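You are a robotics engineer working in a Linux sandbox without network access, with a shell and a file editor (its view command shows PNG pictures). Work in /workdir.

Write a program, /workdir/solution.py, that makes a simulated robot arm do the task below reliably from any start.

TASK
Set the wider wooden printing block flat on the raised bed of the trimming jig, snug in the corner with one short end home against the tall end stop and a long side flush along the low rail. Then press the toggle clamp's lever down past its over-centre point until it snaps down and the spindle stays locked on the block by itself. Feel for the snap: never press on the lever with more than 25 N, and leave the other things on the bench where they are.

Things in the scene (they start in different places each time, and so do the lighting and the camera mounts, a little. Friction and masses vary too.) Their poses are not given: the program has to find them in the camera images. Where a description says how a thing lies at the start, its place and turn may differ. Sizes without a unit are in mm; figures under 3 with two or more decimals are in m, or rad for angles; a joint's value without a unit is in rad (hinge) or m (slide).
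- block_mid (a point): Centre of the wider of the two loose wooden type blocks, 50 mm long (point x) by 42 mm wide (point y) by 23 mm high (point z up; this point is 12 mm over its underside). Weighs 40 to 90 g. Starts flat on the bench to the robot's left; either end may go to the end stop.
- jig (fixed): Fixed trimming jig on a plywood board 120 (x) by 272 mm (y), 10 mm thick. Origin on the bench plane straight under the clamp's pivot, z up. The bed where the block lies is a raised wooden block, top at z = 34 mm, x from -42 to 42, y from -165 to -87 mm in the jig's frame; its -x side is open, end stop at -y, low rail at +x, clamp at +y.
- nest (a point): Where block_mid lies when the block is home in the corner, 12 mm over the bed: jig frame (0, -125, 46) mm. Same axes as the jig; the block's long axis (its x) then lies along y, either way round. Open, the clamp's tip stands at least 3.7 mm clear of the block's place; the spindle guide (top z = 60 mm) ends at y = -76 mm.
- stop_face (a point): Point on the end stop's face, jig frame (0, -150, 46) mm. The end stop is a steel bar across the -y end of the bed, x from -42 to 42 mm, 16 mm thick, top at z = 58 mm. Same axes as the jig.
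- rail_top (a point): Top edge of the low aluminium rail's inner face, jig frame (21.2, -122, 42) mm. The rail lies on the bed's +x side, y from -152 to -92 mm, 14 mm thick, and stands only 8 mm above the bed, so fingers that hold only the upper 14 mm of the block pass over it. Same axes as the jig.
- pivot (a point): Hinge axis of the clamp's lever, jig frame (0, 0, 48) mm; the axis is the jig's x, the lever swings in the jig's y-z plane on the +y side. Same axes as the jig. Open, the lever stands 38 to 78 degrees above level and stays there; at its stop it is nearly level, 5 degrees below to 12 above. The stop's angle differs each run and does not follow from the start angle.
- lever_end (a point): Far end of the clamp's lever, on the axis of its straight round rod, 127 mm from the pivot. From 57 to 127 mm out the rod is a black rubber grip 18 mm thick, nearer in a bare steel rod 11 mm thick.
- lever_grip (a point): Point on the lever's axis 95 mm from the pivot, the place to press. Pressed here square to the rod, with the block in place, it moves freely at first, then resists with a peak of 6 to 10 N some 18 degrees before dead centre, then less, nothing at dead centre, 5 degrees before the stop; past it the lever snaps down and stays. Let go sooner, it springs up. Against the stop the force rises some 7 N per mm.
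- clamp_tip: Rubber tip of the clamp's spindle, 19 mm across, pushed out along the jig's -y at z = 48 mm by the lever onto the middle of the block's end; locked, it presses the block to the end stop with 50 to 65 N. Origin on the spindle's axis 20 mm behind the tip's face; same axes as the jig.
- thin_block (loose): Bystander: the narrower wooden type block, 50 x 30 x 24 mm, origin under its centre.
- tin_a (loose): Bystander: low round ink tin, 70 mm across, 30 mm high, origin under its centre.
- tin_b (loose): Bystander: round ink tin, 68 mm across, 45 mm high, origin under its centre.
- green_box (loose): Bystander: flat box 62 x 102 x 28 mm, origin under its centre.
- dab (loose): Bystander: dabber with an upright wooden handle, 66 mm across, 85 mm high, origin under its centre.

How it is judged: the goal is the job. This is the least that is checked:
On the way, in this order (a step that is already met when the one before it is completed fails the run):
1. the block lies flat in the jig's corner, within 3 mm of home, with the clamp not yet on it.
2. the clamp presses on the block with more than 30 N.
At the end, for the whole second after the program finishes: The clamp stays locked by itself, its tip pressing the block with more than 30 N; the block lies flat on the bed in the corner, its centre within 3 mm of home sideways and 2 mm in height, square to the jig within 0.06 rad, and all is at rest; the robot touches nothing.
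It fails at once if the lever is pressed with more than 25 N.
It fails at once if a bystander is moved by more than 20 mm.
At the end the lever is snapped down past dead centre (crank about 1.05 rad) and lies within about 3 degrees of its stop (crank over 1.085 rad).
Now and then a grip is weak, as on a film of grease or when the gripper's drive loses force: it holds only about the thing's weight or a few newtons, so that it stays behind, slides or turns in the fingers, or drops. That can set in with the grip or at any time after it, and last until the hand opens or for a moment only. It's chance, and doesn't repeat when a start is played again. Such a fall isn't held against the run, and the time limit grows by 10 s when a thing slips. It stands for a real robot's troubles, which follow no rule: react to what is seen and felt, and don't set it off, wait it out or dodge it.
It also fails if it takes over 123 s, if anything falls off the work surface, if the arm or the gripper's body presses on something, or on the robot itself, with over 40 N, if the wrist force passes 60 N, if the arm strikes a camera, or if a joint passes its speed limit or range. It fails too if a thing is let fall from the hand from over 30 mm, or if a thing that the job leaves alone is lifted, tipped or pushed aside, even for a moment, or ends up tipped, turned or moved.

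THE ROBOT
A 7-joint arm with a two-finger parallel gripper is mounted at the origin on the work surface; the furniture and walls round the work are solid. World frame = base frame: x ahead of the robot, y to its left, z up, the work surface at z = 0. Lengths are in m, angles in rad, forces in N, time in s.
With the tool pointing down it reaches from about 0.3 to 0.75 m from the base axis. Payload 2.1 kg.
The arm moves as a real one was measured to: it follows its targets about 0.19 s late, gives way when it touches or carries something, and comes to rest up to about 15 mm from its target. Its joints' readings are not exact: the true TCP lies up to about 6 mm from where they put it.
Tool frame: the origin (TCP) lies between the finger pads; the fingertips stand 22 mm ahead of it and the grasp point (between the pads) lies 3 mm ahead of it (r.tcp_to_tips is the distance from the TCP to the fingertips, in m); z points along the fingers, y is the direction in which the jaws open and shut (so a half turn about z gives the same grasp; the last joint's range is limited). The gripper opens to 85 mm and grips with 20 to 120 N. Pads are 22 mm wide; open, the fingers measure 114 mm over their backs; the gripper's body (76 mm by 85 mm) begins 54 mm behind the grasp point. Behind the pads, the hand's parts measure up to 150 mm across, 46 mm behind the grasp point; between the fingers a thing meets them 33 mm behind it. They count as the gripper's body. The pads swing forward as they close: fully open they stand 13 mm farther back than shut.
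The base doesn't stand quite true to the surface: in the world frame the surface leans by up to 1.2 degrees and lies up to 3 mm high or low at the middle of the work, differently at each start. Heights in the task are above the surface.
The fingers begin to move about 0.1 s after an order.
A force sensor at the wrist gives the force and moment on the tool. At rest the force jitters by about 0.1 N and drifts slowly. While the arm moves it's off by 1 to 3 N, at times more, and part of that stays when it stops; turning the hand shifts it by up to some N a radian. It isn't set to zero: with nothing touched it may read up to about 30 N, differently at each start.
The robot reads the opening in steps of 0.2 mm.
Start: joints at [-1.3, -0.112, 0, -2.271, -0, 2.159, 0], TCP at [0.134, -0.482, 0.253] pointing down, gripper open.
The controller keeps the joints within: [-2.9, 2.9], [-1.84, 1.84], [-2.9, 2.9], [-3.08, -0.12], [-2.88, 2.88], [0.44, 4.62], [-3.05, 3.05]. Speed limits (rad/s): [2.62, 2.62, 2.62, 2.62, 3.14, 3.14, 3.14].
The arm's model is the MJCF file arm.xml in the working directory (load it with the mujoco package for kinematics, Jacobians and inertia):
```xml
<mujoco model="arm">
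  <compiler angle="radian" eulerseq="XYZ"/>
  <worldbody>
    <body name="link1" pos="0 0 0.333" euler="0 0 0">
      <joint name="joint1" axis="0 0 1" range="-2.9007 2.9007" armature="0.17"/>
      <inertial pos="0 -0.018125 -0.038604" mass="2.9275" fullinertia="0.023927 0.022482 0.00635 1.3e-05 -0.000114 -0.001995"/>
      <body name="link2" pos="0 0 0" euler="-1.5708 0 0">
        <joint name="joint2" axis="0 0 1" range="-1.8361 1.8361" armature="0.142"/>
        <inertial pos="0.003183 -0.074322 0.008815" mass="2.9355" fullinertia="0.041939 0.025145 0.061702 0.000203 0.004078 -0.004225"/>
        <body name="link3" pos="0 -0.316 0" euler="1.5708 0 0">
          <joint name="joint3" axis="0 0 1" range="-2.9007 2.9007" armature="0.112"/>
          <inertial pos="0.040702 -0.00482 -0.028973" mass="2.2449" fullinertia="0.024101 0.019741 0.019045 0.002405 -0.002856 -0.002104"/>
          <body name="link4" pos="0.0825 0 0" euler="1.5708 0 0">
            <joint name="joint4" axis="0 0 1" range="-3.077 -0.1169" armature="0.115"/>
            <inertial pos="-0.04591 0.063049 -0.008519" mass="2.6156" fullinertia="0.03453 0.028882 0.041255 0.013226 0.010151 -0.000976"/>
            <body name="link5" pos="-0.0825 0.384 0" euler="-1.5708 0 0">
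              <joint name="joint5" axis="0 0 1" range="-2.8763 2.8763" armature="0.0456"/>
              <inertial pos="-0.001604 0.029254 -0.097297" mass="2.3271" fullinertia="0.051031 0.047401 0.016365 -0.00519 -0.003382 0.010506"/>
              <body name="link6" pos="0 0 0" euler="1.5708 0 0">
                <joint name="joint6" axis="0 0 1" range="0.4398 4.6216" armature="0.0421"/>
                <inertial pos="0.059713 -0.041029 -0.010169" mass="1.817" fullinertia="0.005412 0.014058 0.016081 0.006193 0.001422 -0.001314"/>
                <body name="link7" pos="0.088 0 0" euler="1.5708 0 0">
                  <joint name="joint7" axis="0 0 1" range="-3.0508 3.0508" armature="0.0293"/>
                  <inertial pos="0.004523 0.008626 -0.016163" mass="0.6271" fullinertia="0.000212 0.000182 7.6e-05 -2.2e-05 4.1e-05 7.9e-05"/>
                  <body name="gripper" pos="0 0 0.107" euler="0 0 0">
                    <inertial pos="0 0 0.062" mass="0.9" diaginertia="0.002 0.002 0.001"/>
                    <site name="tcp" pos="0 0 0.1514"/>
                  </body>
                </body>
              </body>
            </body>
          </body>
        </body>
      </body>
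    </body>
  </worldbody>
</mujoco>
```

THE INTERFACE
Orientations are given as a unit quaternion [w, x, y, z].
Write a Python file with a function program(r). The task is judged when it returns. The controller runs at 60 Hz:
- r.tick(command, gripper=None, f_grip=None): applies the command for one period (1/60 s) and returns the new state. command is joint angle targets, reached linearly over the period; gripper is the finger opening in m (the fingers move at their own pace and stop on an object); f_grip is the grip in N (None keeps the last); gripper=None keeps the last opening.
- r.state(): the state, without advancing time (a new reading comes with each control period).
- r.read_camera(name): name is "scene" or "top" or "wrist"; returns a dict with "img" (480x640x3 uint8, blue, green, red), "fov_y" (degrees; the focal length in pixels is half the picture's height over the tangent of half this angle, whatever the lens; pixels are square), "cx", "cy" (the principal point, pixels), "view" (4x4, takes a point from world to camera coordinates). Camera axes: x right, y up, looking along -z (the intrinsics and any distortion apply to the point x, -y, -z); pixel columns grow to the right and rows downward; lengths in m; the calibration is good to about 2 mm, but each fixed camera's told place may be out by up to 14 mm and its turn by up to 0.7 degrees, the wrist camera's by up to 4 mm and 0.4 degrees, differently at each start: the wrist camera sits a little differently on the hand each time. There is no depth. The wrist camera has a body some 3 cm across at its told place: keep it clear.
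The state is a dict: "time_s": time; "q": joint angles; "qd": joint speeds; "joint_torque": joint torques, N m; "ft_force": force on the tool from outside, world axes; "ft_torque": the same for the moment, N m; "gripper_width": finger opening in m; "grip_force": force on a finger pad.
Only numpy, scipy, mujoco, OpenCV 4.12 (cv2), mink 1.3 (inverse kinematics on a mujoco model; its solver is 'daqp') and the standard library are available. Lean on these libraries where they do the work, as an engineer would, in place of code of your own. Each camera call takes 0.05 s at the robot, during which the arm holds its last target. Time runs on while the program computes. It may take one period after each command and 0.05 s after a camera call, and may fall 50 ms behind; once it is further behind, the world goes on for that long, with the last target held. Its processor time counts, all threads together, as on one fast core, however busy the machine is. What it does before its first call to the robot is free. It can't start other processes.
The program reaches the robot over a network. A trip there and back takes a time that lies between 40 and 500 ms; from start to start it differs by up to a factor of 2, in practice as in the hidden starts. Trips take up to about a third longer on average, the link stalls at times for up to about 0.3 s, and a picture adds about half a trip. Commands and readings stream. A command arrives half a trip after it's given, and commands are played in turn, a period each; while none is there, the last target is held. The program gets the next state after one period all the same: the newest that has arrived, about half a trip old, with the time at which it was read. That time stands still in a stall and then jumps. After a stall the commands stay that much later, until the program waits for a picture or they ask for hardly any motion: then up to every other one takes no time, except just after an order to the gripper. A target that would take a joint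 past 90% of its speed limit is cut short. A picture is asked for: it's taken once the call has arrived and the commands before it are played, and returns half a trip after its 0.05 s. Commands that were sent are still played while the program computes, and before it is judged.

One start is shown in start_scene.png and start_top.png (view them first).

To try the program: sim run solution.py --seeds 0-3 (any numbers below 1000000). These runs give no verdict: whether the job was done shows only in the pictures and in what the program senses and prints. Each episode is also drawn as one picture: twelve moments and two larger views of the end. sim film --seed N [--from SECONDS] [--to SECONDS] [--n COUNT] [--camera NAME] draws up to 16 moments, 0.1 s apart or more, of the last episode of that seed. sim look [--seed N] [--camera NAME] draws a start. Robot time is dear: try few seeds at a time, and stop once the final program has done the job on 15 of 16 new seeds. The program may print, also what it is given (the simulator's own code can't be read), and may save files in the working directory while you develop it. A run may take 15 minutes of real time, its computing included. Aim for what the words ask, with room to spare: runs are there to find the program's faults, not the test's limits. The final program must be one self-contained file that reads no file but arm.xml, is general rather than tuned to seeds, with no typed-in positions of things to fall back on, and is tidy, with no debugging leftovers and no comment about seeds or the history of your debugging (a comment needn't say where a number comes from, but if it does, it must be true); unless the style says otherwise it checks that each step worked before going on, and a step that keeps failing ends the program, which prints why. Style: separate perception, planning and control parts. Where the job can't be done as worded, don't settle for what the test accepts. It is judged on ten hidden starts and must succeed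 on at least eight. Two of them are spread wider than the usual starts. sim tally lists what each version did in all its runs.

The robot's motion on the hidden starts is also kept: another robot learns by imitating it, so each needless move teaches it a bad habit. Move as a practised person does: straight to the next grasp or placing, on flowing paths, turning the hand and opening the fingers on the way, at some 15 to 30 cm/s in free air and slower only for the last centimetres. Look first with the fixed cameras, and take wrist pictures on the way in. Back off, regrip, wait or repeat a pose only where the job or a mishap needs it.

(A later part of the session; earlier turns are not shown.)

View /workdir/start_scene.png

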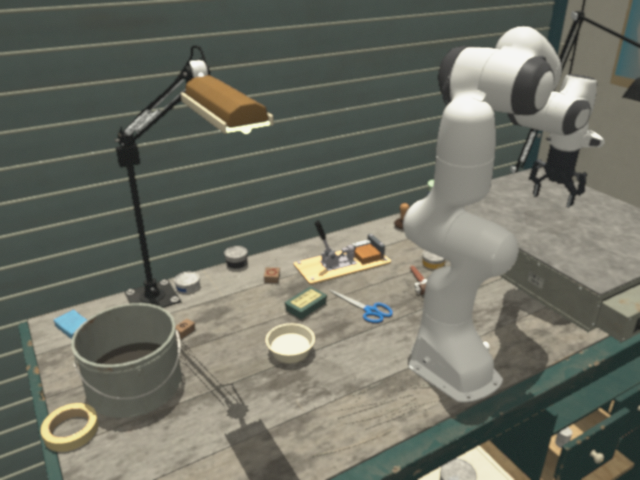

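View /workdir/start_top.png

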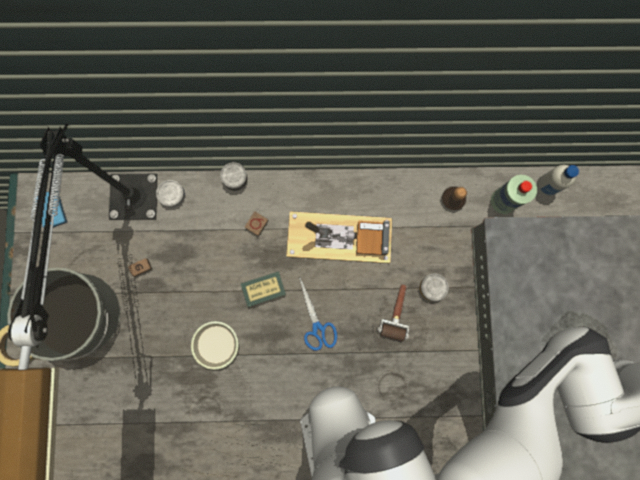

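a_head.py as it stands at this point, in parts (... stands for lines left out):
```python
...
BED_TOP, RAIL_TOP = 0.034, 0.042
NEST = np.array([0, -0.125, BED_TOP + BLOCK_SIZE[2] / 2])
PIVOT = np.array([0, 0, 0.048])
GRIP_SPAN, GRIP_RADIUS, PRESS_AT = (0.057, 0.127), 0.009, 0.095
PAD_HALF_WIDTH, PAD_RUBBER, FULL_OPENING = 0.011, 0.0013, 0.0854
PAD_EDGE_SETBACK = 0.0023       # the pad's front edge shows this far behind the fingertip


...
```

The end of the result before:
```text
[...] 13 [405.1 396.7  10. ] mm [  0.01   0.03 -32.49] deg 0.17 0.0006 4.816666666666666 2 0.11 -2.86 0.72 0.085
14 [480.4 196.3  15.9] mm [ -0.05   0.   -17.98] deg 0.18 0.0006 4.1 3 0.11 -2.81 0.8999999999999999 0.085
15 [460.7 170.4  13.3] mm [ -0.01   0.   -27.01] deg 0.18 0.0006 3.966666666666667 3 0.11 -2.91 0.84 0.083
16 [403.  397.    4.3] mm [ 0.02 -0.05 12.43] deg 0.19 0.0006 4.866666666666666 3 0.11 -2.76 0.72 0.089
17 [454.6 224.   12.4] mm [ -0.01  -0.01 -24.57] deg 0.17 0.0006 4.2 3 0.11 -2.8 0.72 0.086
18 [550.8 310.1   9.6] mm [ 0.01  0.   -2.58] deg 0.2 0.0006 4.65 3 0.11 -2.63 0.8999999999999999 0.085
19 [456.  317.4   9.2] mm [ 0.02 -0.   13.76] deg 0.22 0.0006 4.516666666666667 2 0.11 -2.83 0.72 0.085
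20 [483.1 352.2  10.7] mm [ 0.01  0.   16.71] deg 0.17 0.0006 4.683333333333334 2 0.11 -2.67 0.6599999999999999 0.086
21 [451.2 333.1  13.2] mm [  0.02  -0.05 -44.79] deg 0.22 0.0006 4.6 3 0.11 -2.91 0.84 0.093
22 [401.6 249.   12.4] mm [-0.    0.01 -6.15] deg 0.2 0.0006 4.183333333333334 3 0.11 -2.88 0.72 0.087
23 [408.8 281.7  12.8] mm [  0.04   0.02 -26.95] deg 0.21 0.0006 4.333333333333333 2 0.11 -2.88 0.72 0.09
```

```bash
cd /workdir; python - <<'E'
s=open('e_job.py').read()
s=s.replace("""        self.jig = pose(block[:3, 3] - rough[:3, 3]) @ self.jig    # the top camera's error
""","""        self.jig[:2, 3] += block[:2, 3] - rough[:2, 3]      # the top camera errs alike for both
        self.jig[2, 3] = block[2, 3] - BLOCK_SIZE[2] / 2
""")
open('e_job.py','w').write(s)
E
sh mk.sh; sim run dev.py --seeds 1
cat > v.py <<'E'
from dbg import *
from plot import plot
import sys
log,P,ev=pickle.load(open(sys.argv[1],'rb'))
t=np.array([l[1]['time_s'] for l in log]);k=np.arange(len(t))/60
J=ev[-1][5];Ji=np.linalg.inv(J)
Tm=np.array([Ji@FK(l[1]['q']) for l in log]);Tr=np.array([Ji@l[2] for l in log])
F=np.array([(l[1]['ft_force']-l[5])@J[:3,:3] for l in log])
a,b=(int(float(x)*60) for x in sys.argv[2:4]) if len(sys.argv)>2 else (0,len(t)); S=slice(a,b)
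ang=np.array([np.degrees([pressed_angle(J,l[2]),pressed_angle(J,FK(l[1]['q']))]) for l in log[S]])
rot=np.array([Rotation.from_matrix((T@HAND_DOWN)[:3,:3]).as_euler('ZYX',degrees=True) for T in Tm]);rot[:,0]=wrap(rot[:,0]+90,360)
plot([(n,k[S],np.c_[Tr[S,i,3],Tm[S,i,3]]*1e3) for i,n in enumerate('xyz')]+[('F',k[S],F[S]),('yaw pitch roll',k[S],np.clip(rot[S],-4,4)),('lever ang',k[S],np.clip(ang,-30,90)),('w gf',k[S],[(l[1]['gripper_width']*1e3,l[1]['grip_force']) for l in log[S]])],H=230)
print([(e[0],round(e[1]/60,1),round(e[2]/60,1)) for e in ev])
I=[p[1]['img'] for p in P[2:]]
while len(I)%3: I.append(I[0]*0)
cv2.imwrite('m2.png',np.vstack([np.hstack(I[i:i+3]) for i in range(0,len(I),3)]))
E
```

```text
seed 1: ran (23.22 s, 0.33 s of it while the program computed)
  peaks (forces smoothed over 0.04 s; joint_speed as a share of its limit): {'wrist_N': 15.29, 'joint_speed': 0.26}
  printed:
    1.0 survey [343.8 357.5  12.6] [ 0.  -0.  -4.7] jig [478.1  62.7  -0.6] [ 0.   0.  11.9] lever 72
    6.3 approach [357.8 341.4  16.6] [-0.3  0.1 -7.4] 
    8.0 grasp [-2.9  0.  20.8] [1.8e+02 1.0e-01 0.0e+00] err [ 2.9 -0.6 -0.7] [ 0.1 -0.1 -0.1] gf 63
    11.3 carry [-0.9  0.4 21.1] [179.9  -0.8   0.4] jig [491.   42.2   1.4] [-0.1  0.8 11.7]
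    13.6 seat None blk [0.1 0.4 0.4] [-0.6  0.5 -0.6] F [-5.5  5.9  4. ]
    15.4 release_and_check [516.8 -79.4  47.5] [ -0.9  -0.2 -78.5] rel [-0.4  0.   0.1] [ 0.2  0.  -0.1]
    peak 6.774147216671257 dip 0.0285130922917819 force 4.612266804270472 angle 11.651814135306175
    lever 63.0
    21.7 lock_clamp None 
    The block is seated and the clamp is locked.
    d/r81464.pkl
seed 1 drawn, picture: /workdir/pics/film_4_1.png
1 run
```

```bash
cd /workdir; python v.py d/r81464.pkl 6 22
```

View /workdir/m.png

View /workdir/m2.png

View /workdir/pics/film_4_1.png

```text
[('survey', 0.0, 0.0), ('approach', 0.0, 4.8), ('grasp', 4.8, 6.6), ('carry', 6.6, 9.4), ('seat', 9.4, 11.6), ('release_and_check', 11.6, 13.0), ('lock_clamp', 13.0, 18.7)]
```

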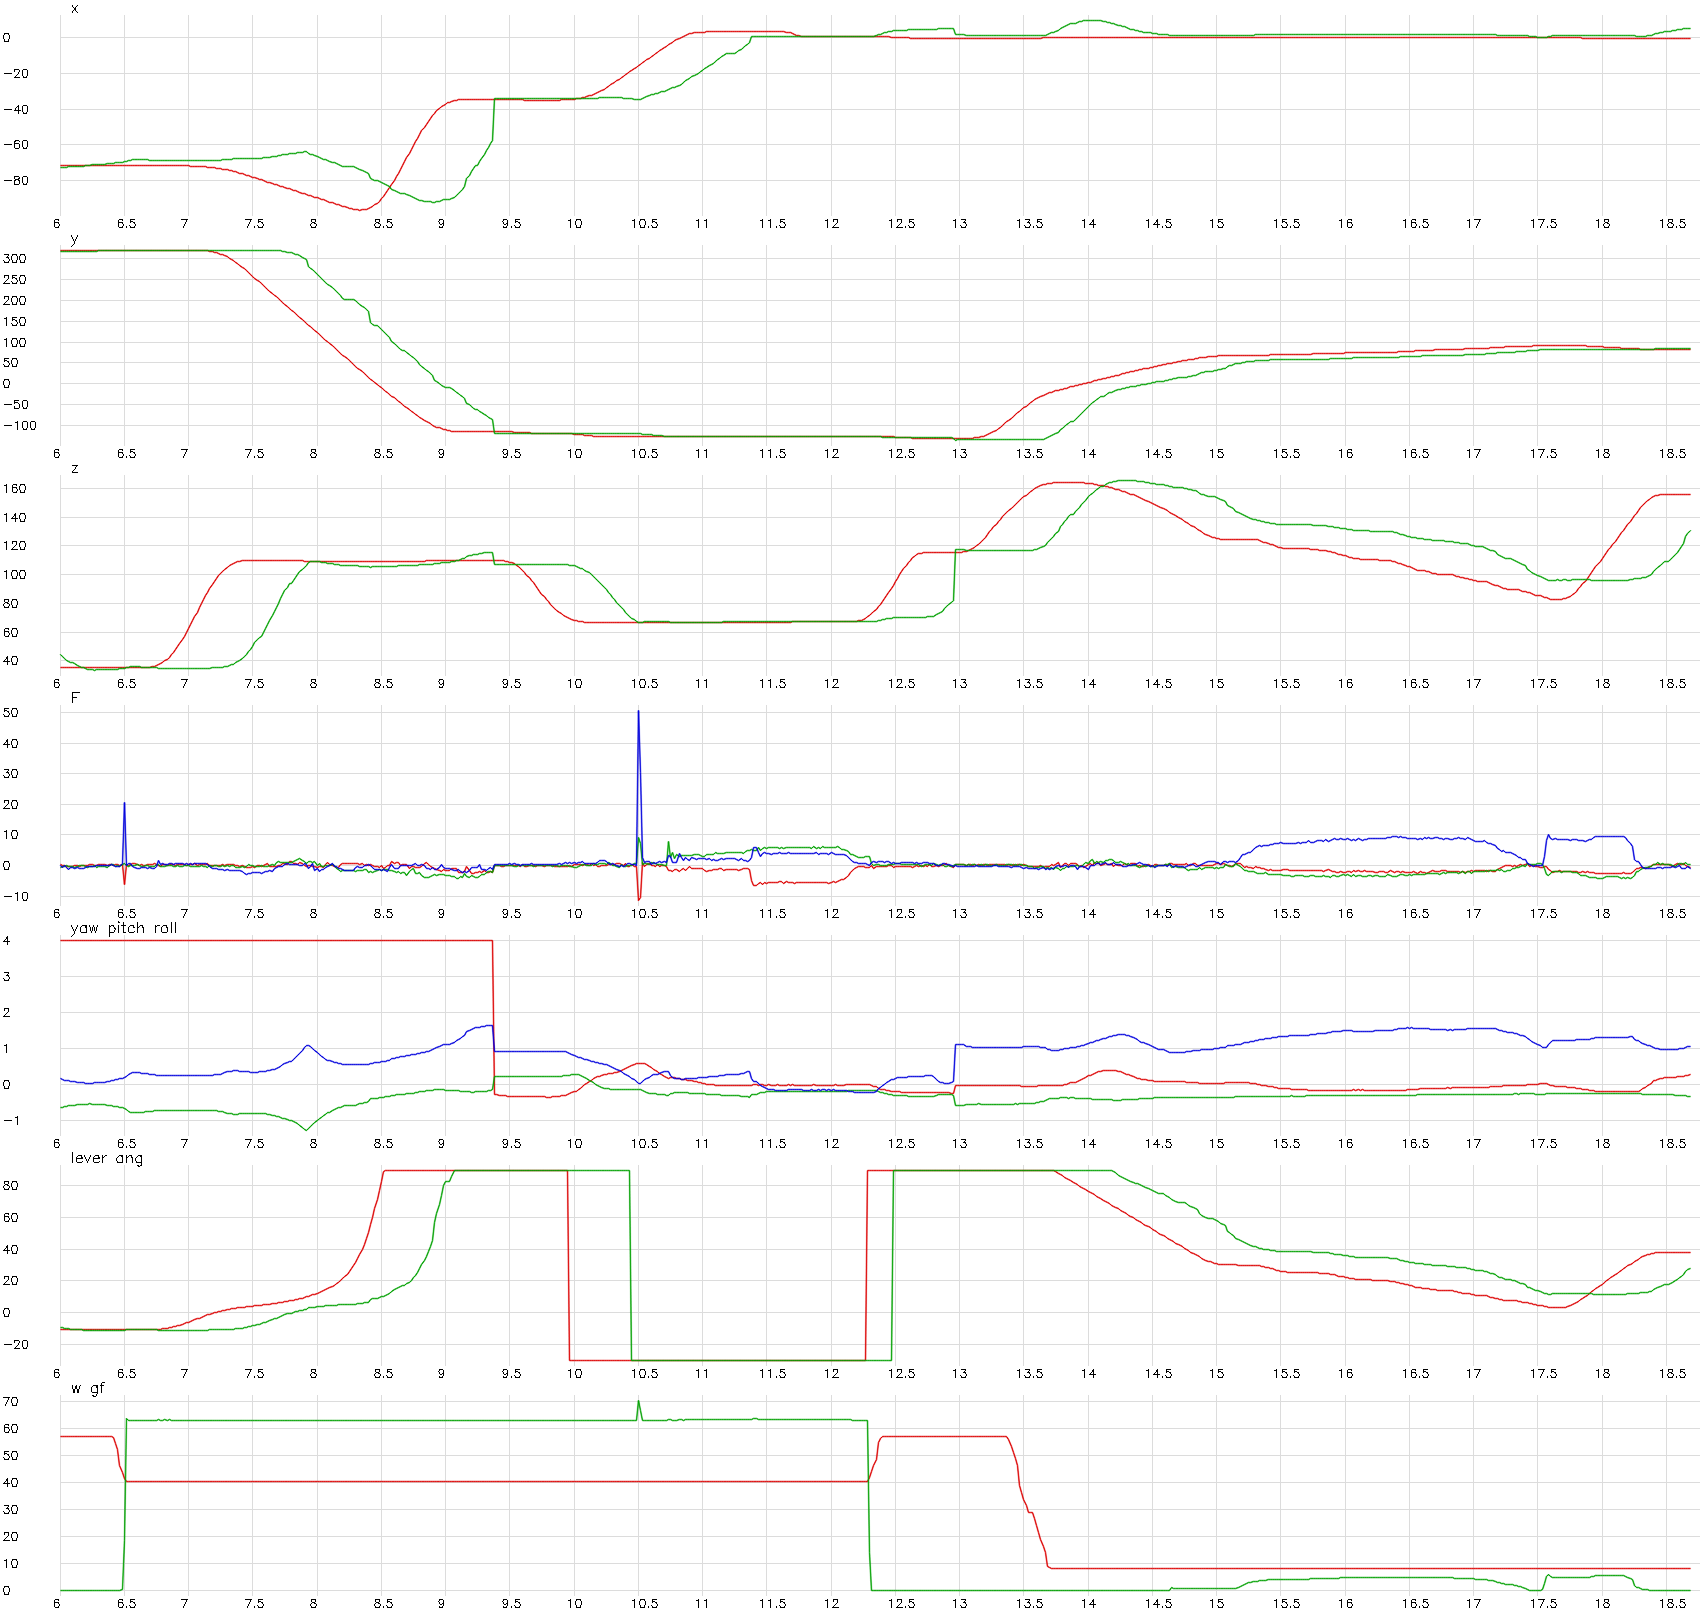

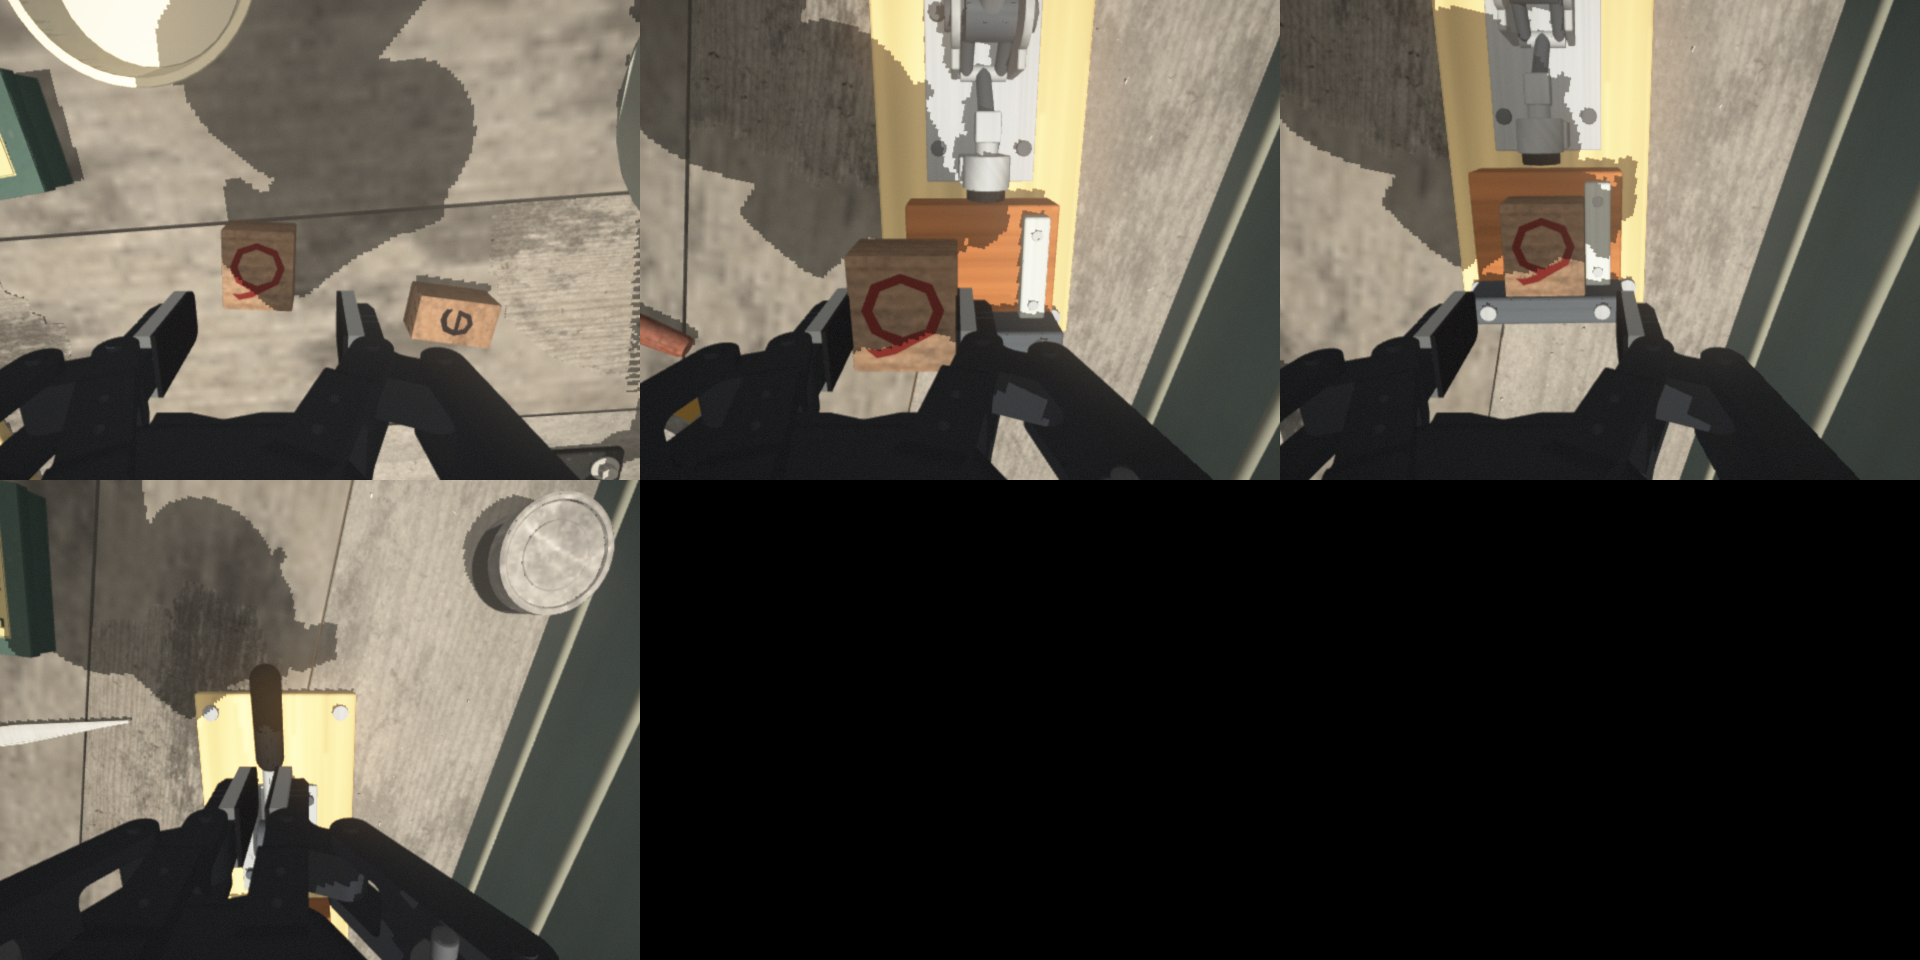

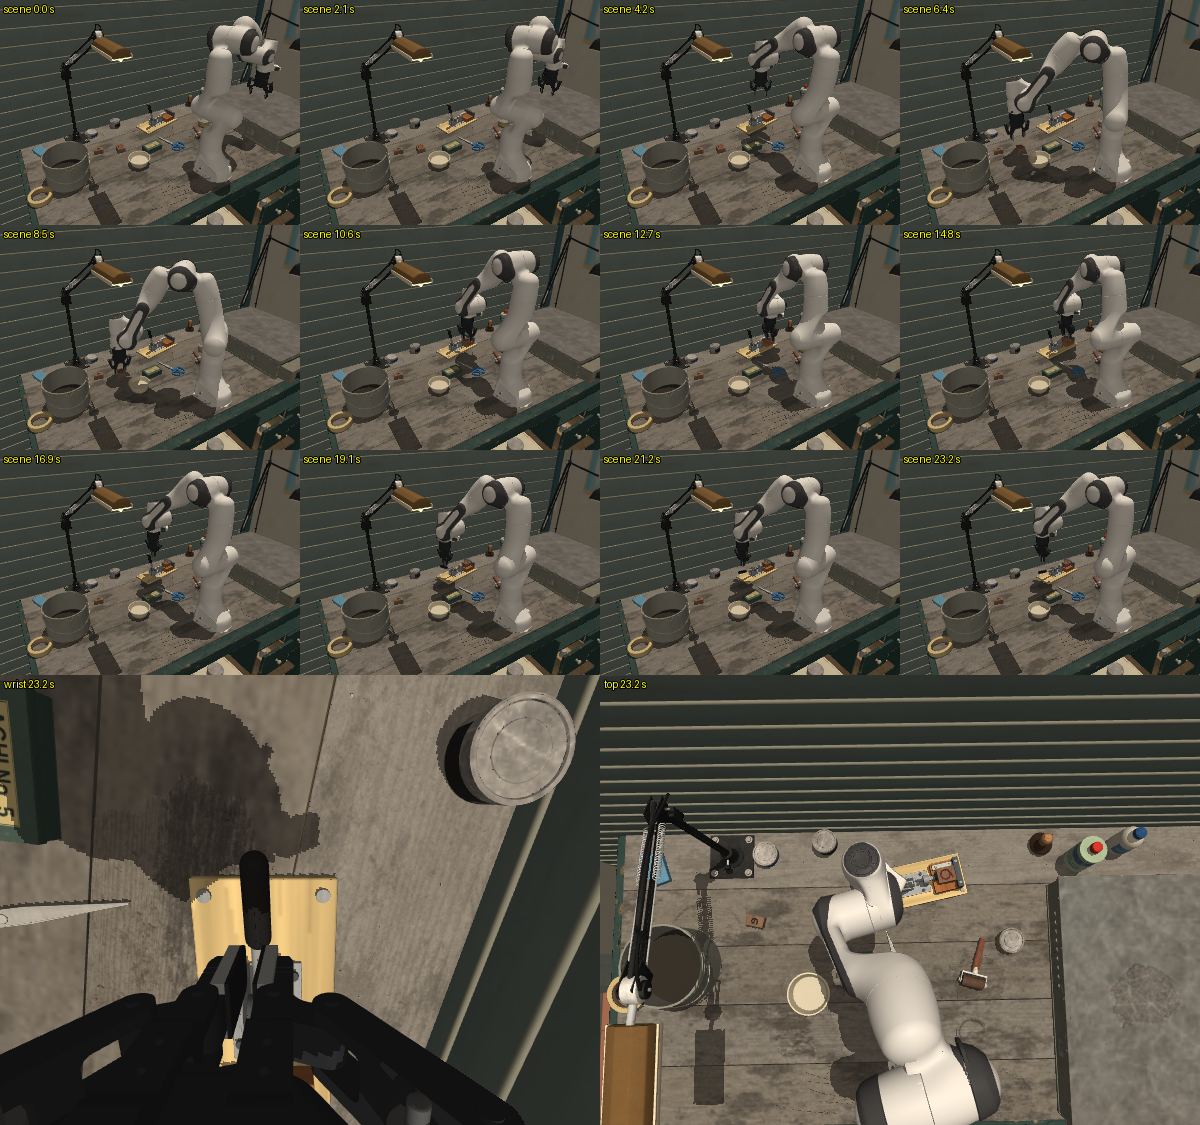

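```bash
cd /workdir; python - <<'E'
import re
def sub(fn,a,b):
    s=open(fn).read(); assert a in s,(fn,a); open(fn,'w').write(s.replace(a,b))
def cut(fn,a,b,new):
    s=open(fn).read(); i=s.index(a); j=s.index(b,i); open(fn,'w').write(s[:i]+new+s[j:])
cut('b_perc.py','def lever_angle','def letter_marks','''def lever_angle(picture, jig, hand=None):
    """The lever's angle above level, by where its black grip ends; None if that is not seen."""
    angles = np.radians(np.arange(-8.0, 85))[:, None]
    grey = picture.bgr.mean(2)

    def shade(along):
        points = apply(jig, lever_point(angles, GRIP_END + along))
        return np.log(sample(grey, picture.project(points)) + 8).mean(1)

    grip, beyond = shade(np.linspace(-0.025, 0.004, 10)), shade(np.linspace(0.014, 0.022, 4))
    score = 0.6 * beyond - grip
    if hand is not None:
        ends = apply(jig, lever_point(angles[:, 0], GRIP_END - 0.025))
        score[colours_seen(picture.camera[:3, 3], ends, [hand])[1] >= 0] = -np.inf
    best = score.argmax()
    return float(angles[best, 0]) if beyond[best] - grip[best] > 0.15 else None


''')
sub('a_head.py','GRIP_SPAN, GRIP_RADIUS, PRESS_AT = (0.057, 0.127), 0.009, 0.095','GRIP_END, GRIP_RADIUS, PRESS_AT = 0.127, 0.009, 0.095\nSTEEPEST_LEVER = np.radians(78)')
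sub('c_plan.py','GRIP_SPAN[1]','GRIP_END')
sub('c_plan.py','LEVER_BERTH = 0.10                      # TCP distance that keeps the hand off the lever\nINNER_REACH = 0.315\nENTRY = np.array([-0.035, -0.118, NEST[2]])','LEVER_BERTHS = (0.10, 0.088)            # TCP distance that keeps the hand off it: good, least\nINNER_REACH = 0.315\nENTRY = np.array([-0.030, -0.118, NEST[2]])')
sub('c_plan.py','FAST, NEAR, SLOW = 0.27, 0.12, 0.05     # m/s: in free air, close to things, last centimetres','FAST, BRISK, NEAR, SLOW, TOUCH = 0.27, 0.18, 0.12, 0.05, 0.025      # m/s')
cut('c_plan.py','def lever_distance','def facing_end_stop','''def from_lever(jig, lever, points):
    """Level offsets of points from the nearest part of the lever, in the jig's axes."""
    x, y, _ = apply(np.linalg.inv(jig), points).T
    return np.array([x, y - np.clip(y, 0, GRIP_END * np.cos(lever)), 0 * x]).T


def lever_distance(jig, lever, points):
    return np.linalg.norm(from_lever(jig, lever, points), axis=-1)


def sweep(start, goal, jig, lever):
    """The empty hand's way to a goal: an arc about the base, high where it passes the lever."""
    a, b = start[:3, 3], goal[:3, 3]
    length = np.linalg.norm(b - a)
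    share = np.linspace(0, 1, 3 + int(length / 0.05))[1:-1]
    bearing = np.interp(share, (0, 1), np.arctan2([a[1], b[1]], [a[0], b[0]]))
    radius = np.interp(share, (0, 1), np.hypot([a[0], b[0]], [a[1], b[1]]))
    radius -= 4 * share * (1 - share) * np.clip(radius - 0.38, 0, length / 10)
    places = np.c_[radius * np.cos(bearing), radius * np.sin(bearing), a[2] + share * (b[2] - a[2])]
    close = lever_distance(jig, lever, places) < LEVER_BERTHS[0] + 0.03 * min(1, length / 0.5)
    places[:, 2] = np.interp(share, np.r_[0, share[close], 1],
                             np.r_[a[2], np.maximum(places[close, 2], OVER_LEVER), b[2]])
    return turning_through(start, places, goal)


def around_lever(start, goal, jig, lever):
    """A low way to the goal on the robot's side of the lever; over it if there is no room."""
    a, b = start[:3, 3], goal[:3, 3]
    turns = np.radians([60, 90, 120, 150, 179, 181, 210])
    for berth in LEVER_BERTHS:
        ring = 1.1 * berth * np.c_[np.cos(turns), np.sin(turns), 0 * turns]
        ring[turns < np.pi, 1] += GRIP_END * np.cos(lever)
        ahead = [np.r_[p[:2] * max(1, INNER_REACH / np.linalg.norm(p[:2])), b[2]]
                 for p in apply(jig, ring)] + [b]
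        least = min(berth, lever_distance(jig, lever, a) - 0.003)
        places = [a]
        while free := [i for i, p in enumerate(ahead)
                       if lever_distance(jig, lever, np.linspace(places[-1], p)).min() > least]:
            places.append(ahead[free[-1]])
            ahead = ahead[free[-1] + 1:]
        if not ahead:
            return turning_through(start, places[1:-1], goal)
    high = OVER_LEVER + 0.02
    return turning_through(start, [np.r_[a[:2], high], np.r_[b[:2], high]], goal)


''')
cut('c_plan.py','def turned_for_grasp','def grasp_pose','''def turned_for_grasp(block, jig, lever):
    """The block's pose with that end ahead which spares turning and keeps the camera clear."""
    halfway = (facing_end_stop(jig) + np.arctan2(block[1, 3], block[0, 3])) / 2

    def cost(T):
        camera = apply(grasp_pose(T), WRIST_CAMERA)
        crowded = camera[2] < OVER_LEVER and lever_distance(jig, lever, camera) < 0.035
        return abs(wrap(heading(T) - halfway)) + 2 * crowded

    return min(block, block @ pose(turn=(0, 0, np.pi)), key=cost)


''')
sub('a_head.py','PAD_EDGE_SETBACK =','WRIST_CAMERA = (-0.069, -0.0175, -0.1215)       # in the tool frame\nPAD_EDGE_SETBACK =')
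cut('c_plan.py','def viewing_pose','def block_in_jig','''def viewing_pose(block, height, jig, lever):
    """Over the block, a little past it so that it shows before the fingers, and off the lever."""
    place = apply(block, (0.015, 0, 0)) + (0, 0, height)
    away = jig[:3, :3] @ from_lever(jig, lever, place)
    distance = np.linalg.norm(away) + 1e-6
    place += away / distance * np.clip(LEVER_BERTHS[0] + 0.035 - distance, 0, 0.03)
    if lever_distance(jig, lever, place) < LEVER_BERTHS[1]:
        place[2] = max(place[2], OVER_LEVER)
    return upright(place, heading(block))


''')
cut('c_plan.py','def seating_path','def pressing_pose','''def entry_path(jig, held):
    """Lower the block beside the clamp's tip until it all but touches the bed."""
    entry = block_in_jig(jig, ENTRY) @ np.linalg.inv(held)
    return [Waypoint(raised(entry, height), speed)
            for height, speed in ((0.03, NEAR), (0.012, NEAR), (0.003, SLOW))]


def seating_path(jig, held, start_x):
    """Slide the block along the end stop up to the rail, bearing lightly on the bed."""
    def at(x, speed, push):
        tool = block_in_jig(jig, NEST + (x, -0.001, 0)) @ np.linalg.inv(held)
        return Waypoint(tool, speed, jig[:3, :3] @ push)

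    return [at(min(start_x + 0.004, -0.002), TOUCH, (0, -1.5, -1.0)),
            at(max(start_x + 0.004, -0.005), SLOW, (0.5, -2.5, -1.5)),
            at(0.003, TOUCH, (4.5, -4.0, -2.0))]


def lever_path(start, jig, lever):
    """Rise behind the lever's grip and sweep it down along its arc."""
    first = lever + np.radians(10)
    return ([Waypoint(raised(start, 0.015), FAST),
             Waypoint(pressing_pose(jig, first + np.radians(12)), FAST)]
            + [Waypoint(pressing_pose(jig, angle), 0.08) for angle in np.linspace(first, 0, 14)])


''')
cut('d_ctrl.py','        jacobian = np.zeros((3, 7))','        self.state = self.robot.tick','''        jacobian, stiffness = self.servo()
        torque = JOINT_FRICTION * self.sliding + jacobian.T @ (self.push + TOOL_LIFT)
        command = self.config.q + np.linalg.solve(stiffness, torque)
''')
sub('d_ctrl.py','    def step(self','''    def servo(self):
        """The tool's Jacobian and the servo's stiffness matrix at the commanded pose."""
        jacobian = np.zeros((3, 7))
        mujoco.mj_jacSite(self.model, self.config.data, jacobian, None, 0)
        return jacobian, JOINT_STIFFNESS + TOOL_STIFFNESS * jacobian.T @ jacobian

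    def compliance(self, direction):
        """How far the tool gives way to one newton along a direction."""
        jacobian, stiffness = self.servo()
        torque = jacobian.T @ direction
        return torque @ np.linalg.solve(stiffness, torque)

    def step(self''')
sub('d_ctrl.py',"        self.target, self.push = target, np.array(push, float)\n","        self.stride = target[:3, 3] - self.target[:3, 3]\n        self.target, self.push = target, np.array(push, float)\n")
sub('d_ctrl.py',"self.target, self.push = self.tool, np.zeros(3)","self.target, self.push, self.stride = self.tool, np.zeros(3), np.zeros(3)")
cut('d_ctrl.py','    def follow','    def hold','''    def follow(self, waypoints, blend=0.5, until=None):
        """Pass through the waypoints; returns False at once, still moving, if `until()` holds."""
        for target, push in trajectory(self.target, self.push, waypoints, blend):
            self.step(target, push)
            if np.linalg.norm(np.median(self.forces, axis=0) - self.zero) > BUMP_FORCE:
                self.ease_off()
                raise Bump("the hand ran into something")
            if until is not None and until():
                return False
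        return True

    def brake(self):
        stride = self.stride
        for share in np.linspace(1, 0, 12):
            self.step(pose(share * stride) @ self.target)

    def ease_off(self, keep=0.0):
        """Make the pose the hand has its target, and keep only a share of the push."""
        relaxed = Waypoint(self.tool, FAST, keep * self.push)
        for target, push in trajectory(self.target, self.push, [relaxed], 0.15):
            self.step(target, push)

''')
sub('d_ctrl.py','class Arm:','class Bump(Failure):\n    """The hand met a force that the motion does not explain."""\n\n\nclass Arm:')
sub('d_ctrl.py','BUMP_FORCE = 20.0','''BUMP_FORCE = 18.0
PRESS_SPEED, PRESS_MARGIN, PRESS_LIMIT = 0.045, 6.0, 16.0     # m/s, N, N
FREE_SWING = np.radians(28)     # the lever's stop is always well below this''')
open('d_ctrl.py','a').write('''def press_lever(arm, jig):
    """Carry the lever on over dead centre to its stop; returns whether the snap was felt.

    The target leads the hand only by what gives a few newtons more than are felt, so late
    readings cannot build up force. The snap is a peak, a fall to nothing, and the stop.
    """
    angle = pressed_angle(jig, arm.target)
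    speed = np.linalg.norm(arm.stride) * RATE
    peak, dip = 0.0, None
    lowest, since = np.inf, arm.state["time_s"]
    while arm.state["time_s"] - since < 2.0:
        felt = pressed_angle(jig, arm.tool)
        normal = jig[:3, :3] @ (0, -np.sin(felt), np.cos(felt))
        force = arm.force @ normal
        if felt < lowest - 0.01:
            lowest, since = felt, arm.state["time_s"]
        if dip is not None and force > dip + 3.5 and felt < np.radians(15):
            return True
        if force > PRESS_LIMIT - 1 or felt < np.radians(-10):
            break
        peak = max(peak, force)
        if peak > 4.5 and force < 0.45 * peak:
            dip = force if dip is None else min(dip, force)
        lead = min(max(force, 3.0) + PRESS_MARGIN, PRESS_LIMIT) * arm.compliance(normal)
        room = (angle - min(FREE_SWING, felt - lead / PRESS_AT)) * PRESS_AT
        speed += 0.25 * (np.clip(room / 0.1, 0, PRESS_SPEED) - speed)
        angle -= speed / PRESS_AT / RATE
        arm.step(pressing_pose(jig, angle))
    return False


''')
E
cat > e_job.py <<'E'
# ======================================================================================
# The job
# ======================================================================================

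SEATING_TRIES, PRESSING_TRIES = 5, 3
HOME_TOLERANCE, SQUARE_TOLERANCE = 0.0016, 0.035
LOCKED_BELOW = np.radians(24)


class Job:
    def __init__(self, robot):
        self.arm = Arm(robot)
        self.mount = self.hand_eye = None       # wrist camera: its correction, the tool in it
        self.jig = self.lever = None
        self.jig_doubt = 0.025                  # how far the jig may be from where it is thought

    def run(self):
        block = self.approach(self.survey())
        for _ in range(SEATING_TRIES):
            block = self.bring_home(block)
            if self.lies_on_bed(block, HOME_TOLERANCE, SQUARE_TOLERANCE):
                return self.lock_clamp()
        raise Failure("the block could not be seated in the corner")

    # ---- looking ----

    def survey(self):
        """Find the jig, its lever and the block from above, and calibrate the wrist camera."""
        top = Picture(self.arm.photograph("top"))
        self.jig = find_jig(top)
        self.lever = min(lever_angle(top, self.jig) or STEEPEST_LEVER, STEEPEST_LEVER)
        block = locate_block(top, self.jig[:3, 3], 1.0, [0.0])
        if block is None:
            raise Failure("the wider block is not to be seen")
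        shot = self.arm.photograph("wrist")
        self.mount = calibrate_wrist(shot, self.arm.tool)
        self.hand_eye = between(Picture(shot, self.mount).camera, self.arm.tool)
        return block

    def look(self):
        """A wrist picture, the tool's pose in it, and the hand as a body that hides things."""
        self.arm.hold(0.15)
        picture = Picture(self.arm.photograph("wrist"), self.mount)
        self.arm.tare()
        tool = picture.camera @ self.hand_eye
        return picture, tool, (tool, hand_boxes(self.arm.width))

    def update_jig(self, picture, others):
        for reach in (self.jig_doubt, 2 * self.jig_doubt):
            jig = refit_jig(picture, self.jig, others, reach)
            if jig is not None:
                self.jig, self.jig_doubt = jig, 0.006
                return
        raise Failure("the jig is not where it was first seen")

    def approach(self, rough):
        """Go over the block that the top camera saw, and measure it from there."""
        arm = self.arm
        arm.opening = BLOCK_OPENING
        view = viewing_pose(turned_for_grasp(rough, self.jig, self.lever), 0.10,
                            self.jig, self.lever)
        arm.follow(sweep(arm.target, view, self.jig, self.lever), blend=0.7)
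        picture, _, hand = self.look()
        block = locate_block(picture, rough[:3, 3], 0.06, [0.0], [hand])
        if block is None:
            return self.find_again(rough[:3, 3])
        self.jig[:2, 3] += block[:2, 3] - rough[:2, 3]      # the top camera errs alike for both
        self.jig[2, 3] = block[2, 3] - BLOCK_SIZE[2] / 2
        return block

    def find_again(self, place):
        """Look for a block that should be lying near `place`, from higher up if need be."""
        arm = self.arm
        arm.opening = BLOCK_OPENING
        floors = self.jig[2, 3] + np.array([0.003, 0.03])
        spot = pose(np.r_[place[:2], self.jig[2, 3]], (0, 0, heading(arm.target)))
        for height in (0.13, 0.27):
            view = viewing_pose(spot, height, self.jig, self.lever)
            clear = raised(arm.target, np.clip(view[2, 3] - arm.target[2, 3] - 0.03, 0, 0.04))
            arm.follow([Waypoint(clear, BRISK)] + sweep(clear, view, self.jig, self.lever))
            picture, _, hand = self.look()
            block = locate_block(picture, place, 0.3, floors, [hand, (self.jig, JIG)], tilt=0.05)
            if block is not None:
                return block
        raise Failure("the block is not to be found lying flat")

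    # ---- placing the block ----

    def lies_on_bed(self, block, distance, skew):
        """Whether the block lies flat on the bed, at most so far and so turned from home."""
        local = between(self.jig, block)
        miss = local[:3, 3] - NEST
        return (np.linalg.norm(miss[:2]) < distance and miss[0] < 0.003 and abs(miss[2]) < 0.003
                and abs(wrap(heading(local) + np.pi / 2, np.pi)) < skew
                and local[2, 2] > np.cos(0.08))

    def hand_is_empty(self):
        return self.arm.width < BLOCK_SIZE[1] - 0.006

    def bring_home(self, block):
        """One try at taking the block to the corner. Returns where it is seen afterwards."""
        arm = self.arm
        block = turned_for_grasp(block, self.jig, self.lever)
        try:
            held = self.grasp(block)
            if self.lies_on_bed(block, 0.035, 0.2):
                self.seat(seating_path(self.jig, held, between(self.jig, block)[0, 3]))
            else:
                held = self.carry(held)
                self.seat(entry_path(self.jig, held) + seating_path(self.jig, held, ENTRY[0]))
        except Slip as slip:
            print(f"Trying again: {slip}.")
            return self.find_again(arm.tool[:3, 3])
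        return self.release_and_check()

    def move_holding(self, path, blend):
        if not self.arm.follow(path, blend, until=self.hand_is_empty):
            self.arm.brake()
            raise Slip("the block slipped from the fingers")

    def grasp(self, block):
        """Take the block; returns its pose in the tool frame."""
        arm = self.arm
        goal = grasp_pose(block)
        above = goal @ pose((0, 0, -0.04))
        if np.linalg.norm(arm.target[:2, 3] - goal[:2, 3]) > 0.07:
            arm.follow(sweep(arm.target, raised(above, 0.03), self.jig, self.lever))
        try:
            arm.follow([Waypoint(above, BRISK), Waypoint(goal @ pose((0, 0, -0.01)), NEAR),
                        Waypoint(goal, SLOW)], blend=0.4)
        except Bump as bump:
            raise Slip(bump) from bump
        arm.hold(0.2)
        arm.opening = 0.0
        arm.hold(0.25)
        widths = deque(maxlen=4)

        def closed():
            widths.append(arm.width)
            return widths[0] < BLOCK_SIZE[1] + 0.002 and len(widths) == 4 and np.ptp(widths) < 5e-4

        if not arm.hold(1.5, closed) or self.hand_is_empty():
            raise Slip("the fingers did not close on the block's sides")
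        seen = between(arm.tool, block)
        pitch = np.arctan2(-seen[2, 0], seen[0, 0])
        return pose((seen[0, 3], 0, seen[2, 3]), (0, pitch, 0)) @ HAND_DOWN

    def carry(self, held):
        """Bring the block over the bed; returns how it is seen to be held there."""
        arm = self.arm
        over_bed = block_in_jig(self.jig, np.r_[ENTRY[:2], CARRY_HEIGHT])
        goal = upright(grasp_pose(over_bed)[:3, 3], facing_end_stop(self.jig))
        lifted = upright(np.r_[arm.target[:2, 3], goal[2, 3]], heading(arm.target))
        self.move_holding([Waypoint(lifted, BRISK)]
                          + around_lever(lifted, goal, self.jig, self.lever), blend=0.55)
        picture, tool, hand = self.look()
        if self.hand_is_empty():
            raise Slip("the block slipped from the fingers")
        self.update_jig(picture, [hand, (tool @ held, BLOCK)])
        seen = refit_held(picture, tool, held, [hand, (self.jig, JIG)])
        return held if seen is None else seen

    def seat(self, path):
        """Slide the block into the corner, then take the pressure off it."""
        try:
            self.move_holding(path, blend=0.35)
        except Bump:
            return
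        self.arm.settle()
        self.arm.ease_off(keep=0.25)

    def release_and_check(self):
        """Let go, rise, and see how the block lies."""
        arm = self.arm
        arm.opening = BLOCK_OPENING
        arm.hold(0.3)
        view = upright(apply(self.jig, NEST + (0, -0.005, 0.07)), facing_end_stop(self.jig))
        arm.follow([Waypoint(raised(arm.target, 0.025), NEAR), Waypoint(view, BRISK)], blend=0.35)
        picture, _, hand = self.look()
        self.update_jig(picture, [hand, (block_in_jig(self.jig, NEST), BLOCK)])
        home, others = block_in_jig(self.jig, NEST), [hand, (self.jig, JIG)]
        fit = refine(picture, home, BLOCK, np.array([0.01, 0.01, 3e-4, 0.003, 0.003, 0.1]), others)
        if fit.support > 0.75:
            return fit.pose
        block = locate_block(picture, home[:3, 3], 0.1, [self.jig[2, 3] + BED_TOP], others, 0.05)
        return self.find_again(home[:3, 3]) if block is None else block

    # ---- locking the clamp ----

    def lock_clamp(self):
        """Press the lever down, lift off, and see that it stays down."""
        arm = self.arm
        arm.opening = PRESS_OPENING

        def swung():
            return (between(self.jig, arm.target)[1, 3] > 0
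                    and pressed_angle(self.jig, arm.target) < FREE_SWING + np.radians(10))

        for _ in range(PRESSING_TRIES):
            arm.follow(lever_path(arm.target, self.jig, self.lever), blend=0.4, until=swung)
            snapped = press_lever(arm, self.jig)
            arm.follow([Waypoint(raised(arm.tool, 0.06), BRISK)], blend=0.3)
            picture, _, hand = self.look()
            angle = lever_angle(picture, self.jig, hand)
            if snapped if angle is None else angle < LOCKED_BELOW:
                return
            print("Trying again: the lever did not stay down.")
            over = upright(apply(self.jig, (0, 0.04, OVER_LEVER)), facing_end_stop(self.jig))
            arm.follow([Waypoint(raised(arm.target, over[2, 3] - arm.target[2, 3]), BRISK),
                        Waypoint(self.jig @ pose((0, -0.08, 0)) @ between(self.jig, over), BRISK)])
        raise Failure("the clamp's lever does not snap down and stay")


def program(r):
    try:
        Job(r).run()
    except Failure as failure:
        print(f"Stopped: {failure}.")
    else:
        print("The block is seated and the clamp is locked.")
E
python - <<'E'
def sub(fn,a,b):
    s=open(fn).read(); assert a in s,(fn,a); open(fn,'w').write(s.replace(a,b))
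sub('e_job.py','class Job:','class Slip(Failure):\n    """The block is not in the hand when it should be."""\n\n\nclass Job:')
sub('e_job.py','''            over = upright(apply(self.jig, (0, 0.04, OVER_LEVER)), facing_end_stop(self.jig))
            arm.follow([Waypoint(raised(arm.target, over[2, 3] - arm.target[2, 3]), BRISK),
                        Waypoint(self.jig @ pose((0, -0.08, 0)) @ between(self.jig, over), BRISK)])
''','''            back = upright(apply(self.jig, (0, -0.05, OVER_LEVER)), facing_end_stop(self.jig))
            arm.follow([Waypoint(raised(arm.target, back[2, 3] - arm.target[2, 3]), BRISK),
                        Waypoint(back, BRISK)])
''')
sub('f_dev.py',"'blk %s F %s' % (fm(between(block_in_jig(self.jig, NEST), self.arm.tool @ a[0])), ","'tool %s F %s' % (fm(between(block_in_jig(self.jig, NEST), self.arm.tool @ HAND_DOWN)), ")
sub('f_dev.py',"    try: _program(R())","""    g = globals(); pl, la = press_lever, lever_angle
    def pl2(arm, jig):
        i = len(log); o = pl(arm, jig)
        print('press', o, 'Fmax %.1f' % max(np.linalg.norm(l[1]['ft_force'] - l[5]) for l in log[i:]), 'end %.1f' % np.degrees(pressed_angle(jig, arm.tool)), 'T %.1f' % ((len(log) - i) / 60), 'K %.0f' % (1 / arm.compliance(np.array([0, 0, 1.]))), 'x %.1f' % (1e3 * between(jig, arm.tool)[0, 3])); return o
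    def la2(p, j, h=None):
        o = la(p, j, h)
        if h: print('lever seen', o and round(np.degrees(o)))
        return o
    g['press_lever'], g['lever_angle'] = pl2, la2
    try: _program(R())""")
sub('t7.py','turned_for_grasp(B,J)','turned_for_grasp(B,J,lv)');sub('t7.py','viewing_pose(B,.1)','viewing_pose(B,.1,J,lv)');sub('t7.py','lever_distance(J,lv,FK(x)[:3,3],FK(x)[:3,3])','lever_distance(J,lv,FK(x)[:3,3])');sub('t7.py','print(i,show(B),','print(i,round(np.degrees(lv)),show(B),');sub('t7.py','J[:3,3]+(0,.3,0),.5','J[:3,3],1.')
E
sh mk.sh; python t7.py; sim run dev.py --seeds 2,15,20,23
```

```text
2 0.16614961624145508 [358.7 340.8  14.9] mm [ 0.03  0.08 -7.25] deg
3 0.18848395347595215 [358.  341.4  16.2] mm [ 0.04  0.16 -7.2 ] deg
4 0.17240071296691895 [358.2 341.4  15.8] mm [-0.06  0.33 -7.2 ] deg
0 60 [431.4 346.4  15.9] mm [-0.    0.04  6.91] deg 0.14 0.0004 4.316666666666666 2 0.11 -2.77 0.6599999999999999 0.098
1 72 [343.8 357.5  12.9] mm [ 0.02 -0.   -4.95] deg 0.14 0.0005 4.333333333333333 3 0.11 -2.82 0.72 0.102
2 74 [483.4 304.6  10.2] mm [  0.04   0.01 -28.41] deg 0.23 0.0006 4.25 3 0.11 -2.79 0.7799999999999999 0.101
3 64 [439.5 245.6  10. ] mm [  0.02   0.01 -15.99] deg 0.22 0.0007 3.9 3 0.11 -2.75 0.84 0.099
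4 58 [477.5 363.6  13.3] mm [  0.01  -0.   -32.37] deg 0.22 0.0007 4.4 4 0.11 -2.87 0.8999999999999999 0.097
5 63 [471.  284.9  10.8] mm [-0.01 -0.01 32.06] deg 0.21 0.0007 4.216666666666667 4 0.11 -2.93 1.0799999999999998 0.1
6 67 [435.4 457.9   7.5] mm [ 0.04  0.01 10.1 ] deg 0.23 0.0007 4.816666666666666 2 0.11 -2.59 0.72 0.097
7 65 [359.9 338.6  12.3] mm [ 0.02  0.04 -3.01] deg 0.2 0.0007 4.266666666666667 2 0.11 -2.66 0.72 0.102
8 68 [449.6 356.3  11.6] mm [ 0.    0.01 12.78] deg 0.23 0.0006 4.466666666666667 4 0.11 -2.87 0.8999999999999999 0.101
9 57 [494.1 251.1   8.6] mm [ 0.01  0.   -4.35] deg 0.21 0.0007 4.083333333333333 3 0.11 -2.79 0.72 0.101
10 62 [484.7 268.7  12.2] mm [-0.01  0.01  3.27] deg 0.25 0.0007 4.1 3 0.11 -2.73 0.6599999999999999 0.102
seed 2: ran (23.83 s, 0.53 s of it while the program computed)
  peaks (forces smoothed over 0.04 s; joint_speed as a share of its limit): {'wrist_N': 10.06, 'joint_speed': 0.29}
  printed:
    1.2 survey [522.8 309.4   9.7] [ -0.  -0. 148.] jig [5.204e+02 4.190e+01 3.000e-01] [  0.   -0.  -12.1] lever 74
    6.3 approach [511.8 302.7  18.6] [ -0.3   0.2 147.2] 
    8.3 grasp [ 0.5  0.  21.1] [1.8e+02 1.0e-01 0.0e+00] err [-0.5 -1.8 -1.1] [ 0.  -0.1 -0.6] gf 63
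    11.5 carry [ 1.4  0.2 21.2] [-179.9    0.9    0.3] jig [511.   36.6   1. ] [  0.5   0.  -12.2]
    14.4 seat None tool [-1.2  0.6 21.5] [-0.9  0.4  0. ] F [-5.8  5.7  3.4]
    16.2 release_and_check [484.2 -85.5  45.7] [   0.     0.6 -102.1] rel [-0.3 -0.   0.3] [ 0.2 -0.   0.1]
    press True Fmax 9.5 end 10.4 T 2.9 K 512 x -1.4
    lever seen 15
    22.3 lock_clamp None 
    The block is seated and the clamp is locked.
    d/r15851.pkl
seed 15: ran (21.9 s, 0.49 s of it while the program computed)
  peaks (forces smoothed over 0.04 s; joint_speed as a share of its limit): {'wrist_N': 11.3, 'joint_speed': 0.31}
  printed:
    0.8 survey [487.9 178.   14.3] [  0.   -0.  155.8] jig [468.3  -7.   -0.9] [ 0.   0.  -9.5] lever 58
    5.3 approach [493.3 170.   13.2] [-3.00e-01  1.00e-01  1.54e+02] 
    7.3 grasp [-3.7  0.  21.6] [180.   -0.2   0. ] err [ 3.7 -0.1 -1.6] [-0.1  0.2  0.2] gf 62
    10.3 carry [-3.3  0.1 20. ] [-1.799e+02  1.000e-01  1.100e+00] jig [471.2 -18.5  -3.8] [ 0.4  0.4 -9.9]
    13.1 seat None tool [ 2.5  0.2 21.9] [-0.9 -0.1  1.2] F [-6.4  4.8  4.7]
    14.6 release_and_check [ 448.9 -141.    42.9] [ -0.2   0.3 -99.9] rel [-0.2 -0.2  0.4] [0.2 0.  0.1]
    press True Fmax 9.6 end -2.6 T 3.0 K 582 x -0.9
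    lever seen 0.0
    20.4 lock_clamp None 
    The block is seated and the clamp is locked.
    d/r92175.pkl
seed 20: ran (23.57 s, 0.51 s of it while the program computed)
  peaks (forces smoothed over 0.04 s; joint_speed as a share of its limit): {'wrist_N': 9.44, 'joint_speed': 0.28}
  printed:
    1.2 survey [505.2 320.4  13.4] [-0.   0.  19.1] jig [ 5.446e+02 -1.069e+02  2.000e-01] [-0.   0.   1.3] lever 66
    6.4 approach [509.7 332.2  12.4] [-0.1  0.  17.1] 
    8.2 grasp [-2.4  0.  22.1] [180.   -0.2   0. ] err [ 2.3 -1.5 -2.1] [ 0.2  0.2 -0.5] gf 63
    12.1 carry [-0.2  0.3 31.2] [-179.9    5.3    0. ] jig [547.8 -94.1   6.9] [-0.4 -0.3  0.3]
    14.9 seat None tool [ 2.1  1.  32.5] [-0.9  5.   0.4] F [-5.7  3.7  3.4]
    16.5 release_and_check [ 547.3 -217.9   53.7] [  0.6  -0.8 -90.1] rel [-0.4 -0.  -0.3] [-0.1  0.  -0.1]
    press True Fmax 9.9 end 10.0 T 2.3 K 509 x 1.6
    lever seen 15
    22.1 lock_clamp None 
    The block is seated and the clamp is locked.
    d/r09807.pkl
seed 23: ran (21.87 s, 0.38 s of it while the program computed)
  peaks (forces smoothed over 0.04 s; joint_speed as a share of its limit): {'wrist_N': 12.3, 'joint_speed': 0.27}
  printed:
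    0.8 survey [422.6 247.4  14.2] [ -0.   -0.  160.1] jig [ 4.715e+02 -4.360e+01 -1.000e-01] [  0.   -0.  -11.8] lever 59
    5.2 approach [418.3 255.   14. ] [3.000e-01 1.000e-01 1.568e+02] 
    7.0 grasp [ 0.   0.  21.1] [180.    0.2   0. ] err [ 0.  -2.7 -1. ] [ 0.2 -0.2 -0.4] gf 62
    10.1 carry [ 0.6  0.  19.2] [179.9   0.6  -0.2] jig [473.4 -37.1   5.9] [ -0.8  -0.4 -11.5]
    12.8 seat None tool [-0.4  0.8 19.8] [-0.6  0.8 -0.2] F [-6.7  3.6  4.1]
    14.4 release_and_check [ 448.  -158.6   53.1] [   0.5   -0.9 -101.6] rel [-0.  -0.1  0.2] [ 0.2  0.  -0. ]
    press True Fmax 9.7 end 0.8 T 3.2 K 571 x -0.3
    lever seen 8
    20.5 lock_clamp None 
    The block is seated and the clamp is locked.
    d/r63320.pkl
seed 2 drawn, picture: /workdir/pics/film_8_2.png
seed 15 drawn, picture: /workdir/pics/film_8_15.png
seed 20 drawn, picture: /workdir/pics/film_8_20.png
seed 23 drawn, picture: /workdir/pics/film_8_23.png
4 run
AttributeError: 'NoneType' object has no attribute 'cos'

The above exception was the direct cause of the following exception:

Traceback (most recent call last):
  File "/workdir/t7.py", line 14, in <module>
    f=Fake();a=Arm(f);B=turned_for_grasp(B,J,lv);t1=time.time();a.follow(sweep(a.target,viewing_pose(B,.1,J,lv),J,lv),.7);n=len(f.q);t1=(time.time()-t1)/n
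                        ~~~~~~~~~~~~~~~~^^^^^^^^
  File "solution.py", line 541, in turned_for_grasp
    return min(block, block @ pose(turn=(0, 0, np.pi)), key=cost)
  File "solution.py", line 538, in cost
    crowded = camera[2] < OVER_LEVER and lever_distance(jig, lever, camera) < 0.035
                                         ~~~~~~~~~~~~~~^^^^^^^^^^^^^^^^^^^^
  File "solution.py", line 488, in lever_distance
    return np.linalg.norm(from_lever(jig, lever, points), axis=-1)
                          ~~~~~~~~~~^^^^^^^^^^^^^^^^^^^^
  File "solution.py", line 484, in from_lever
    return np.array([x, y - np.clip(y, 0, GRIP_END * np.cos(lever)), 0 * x]).T
                                                     ~~~~~~^^^^^^^
TypeError: loop of ufunc does not support argument 0 of type NoneType which has no callable cos method
```

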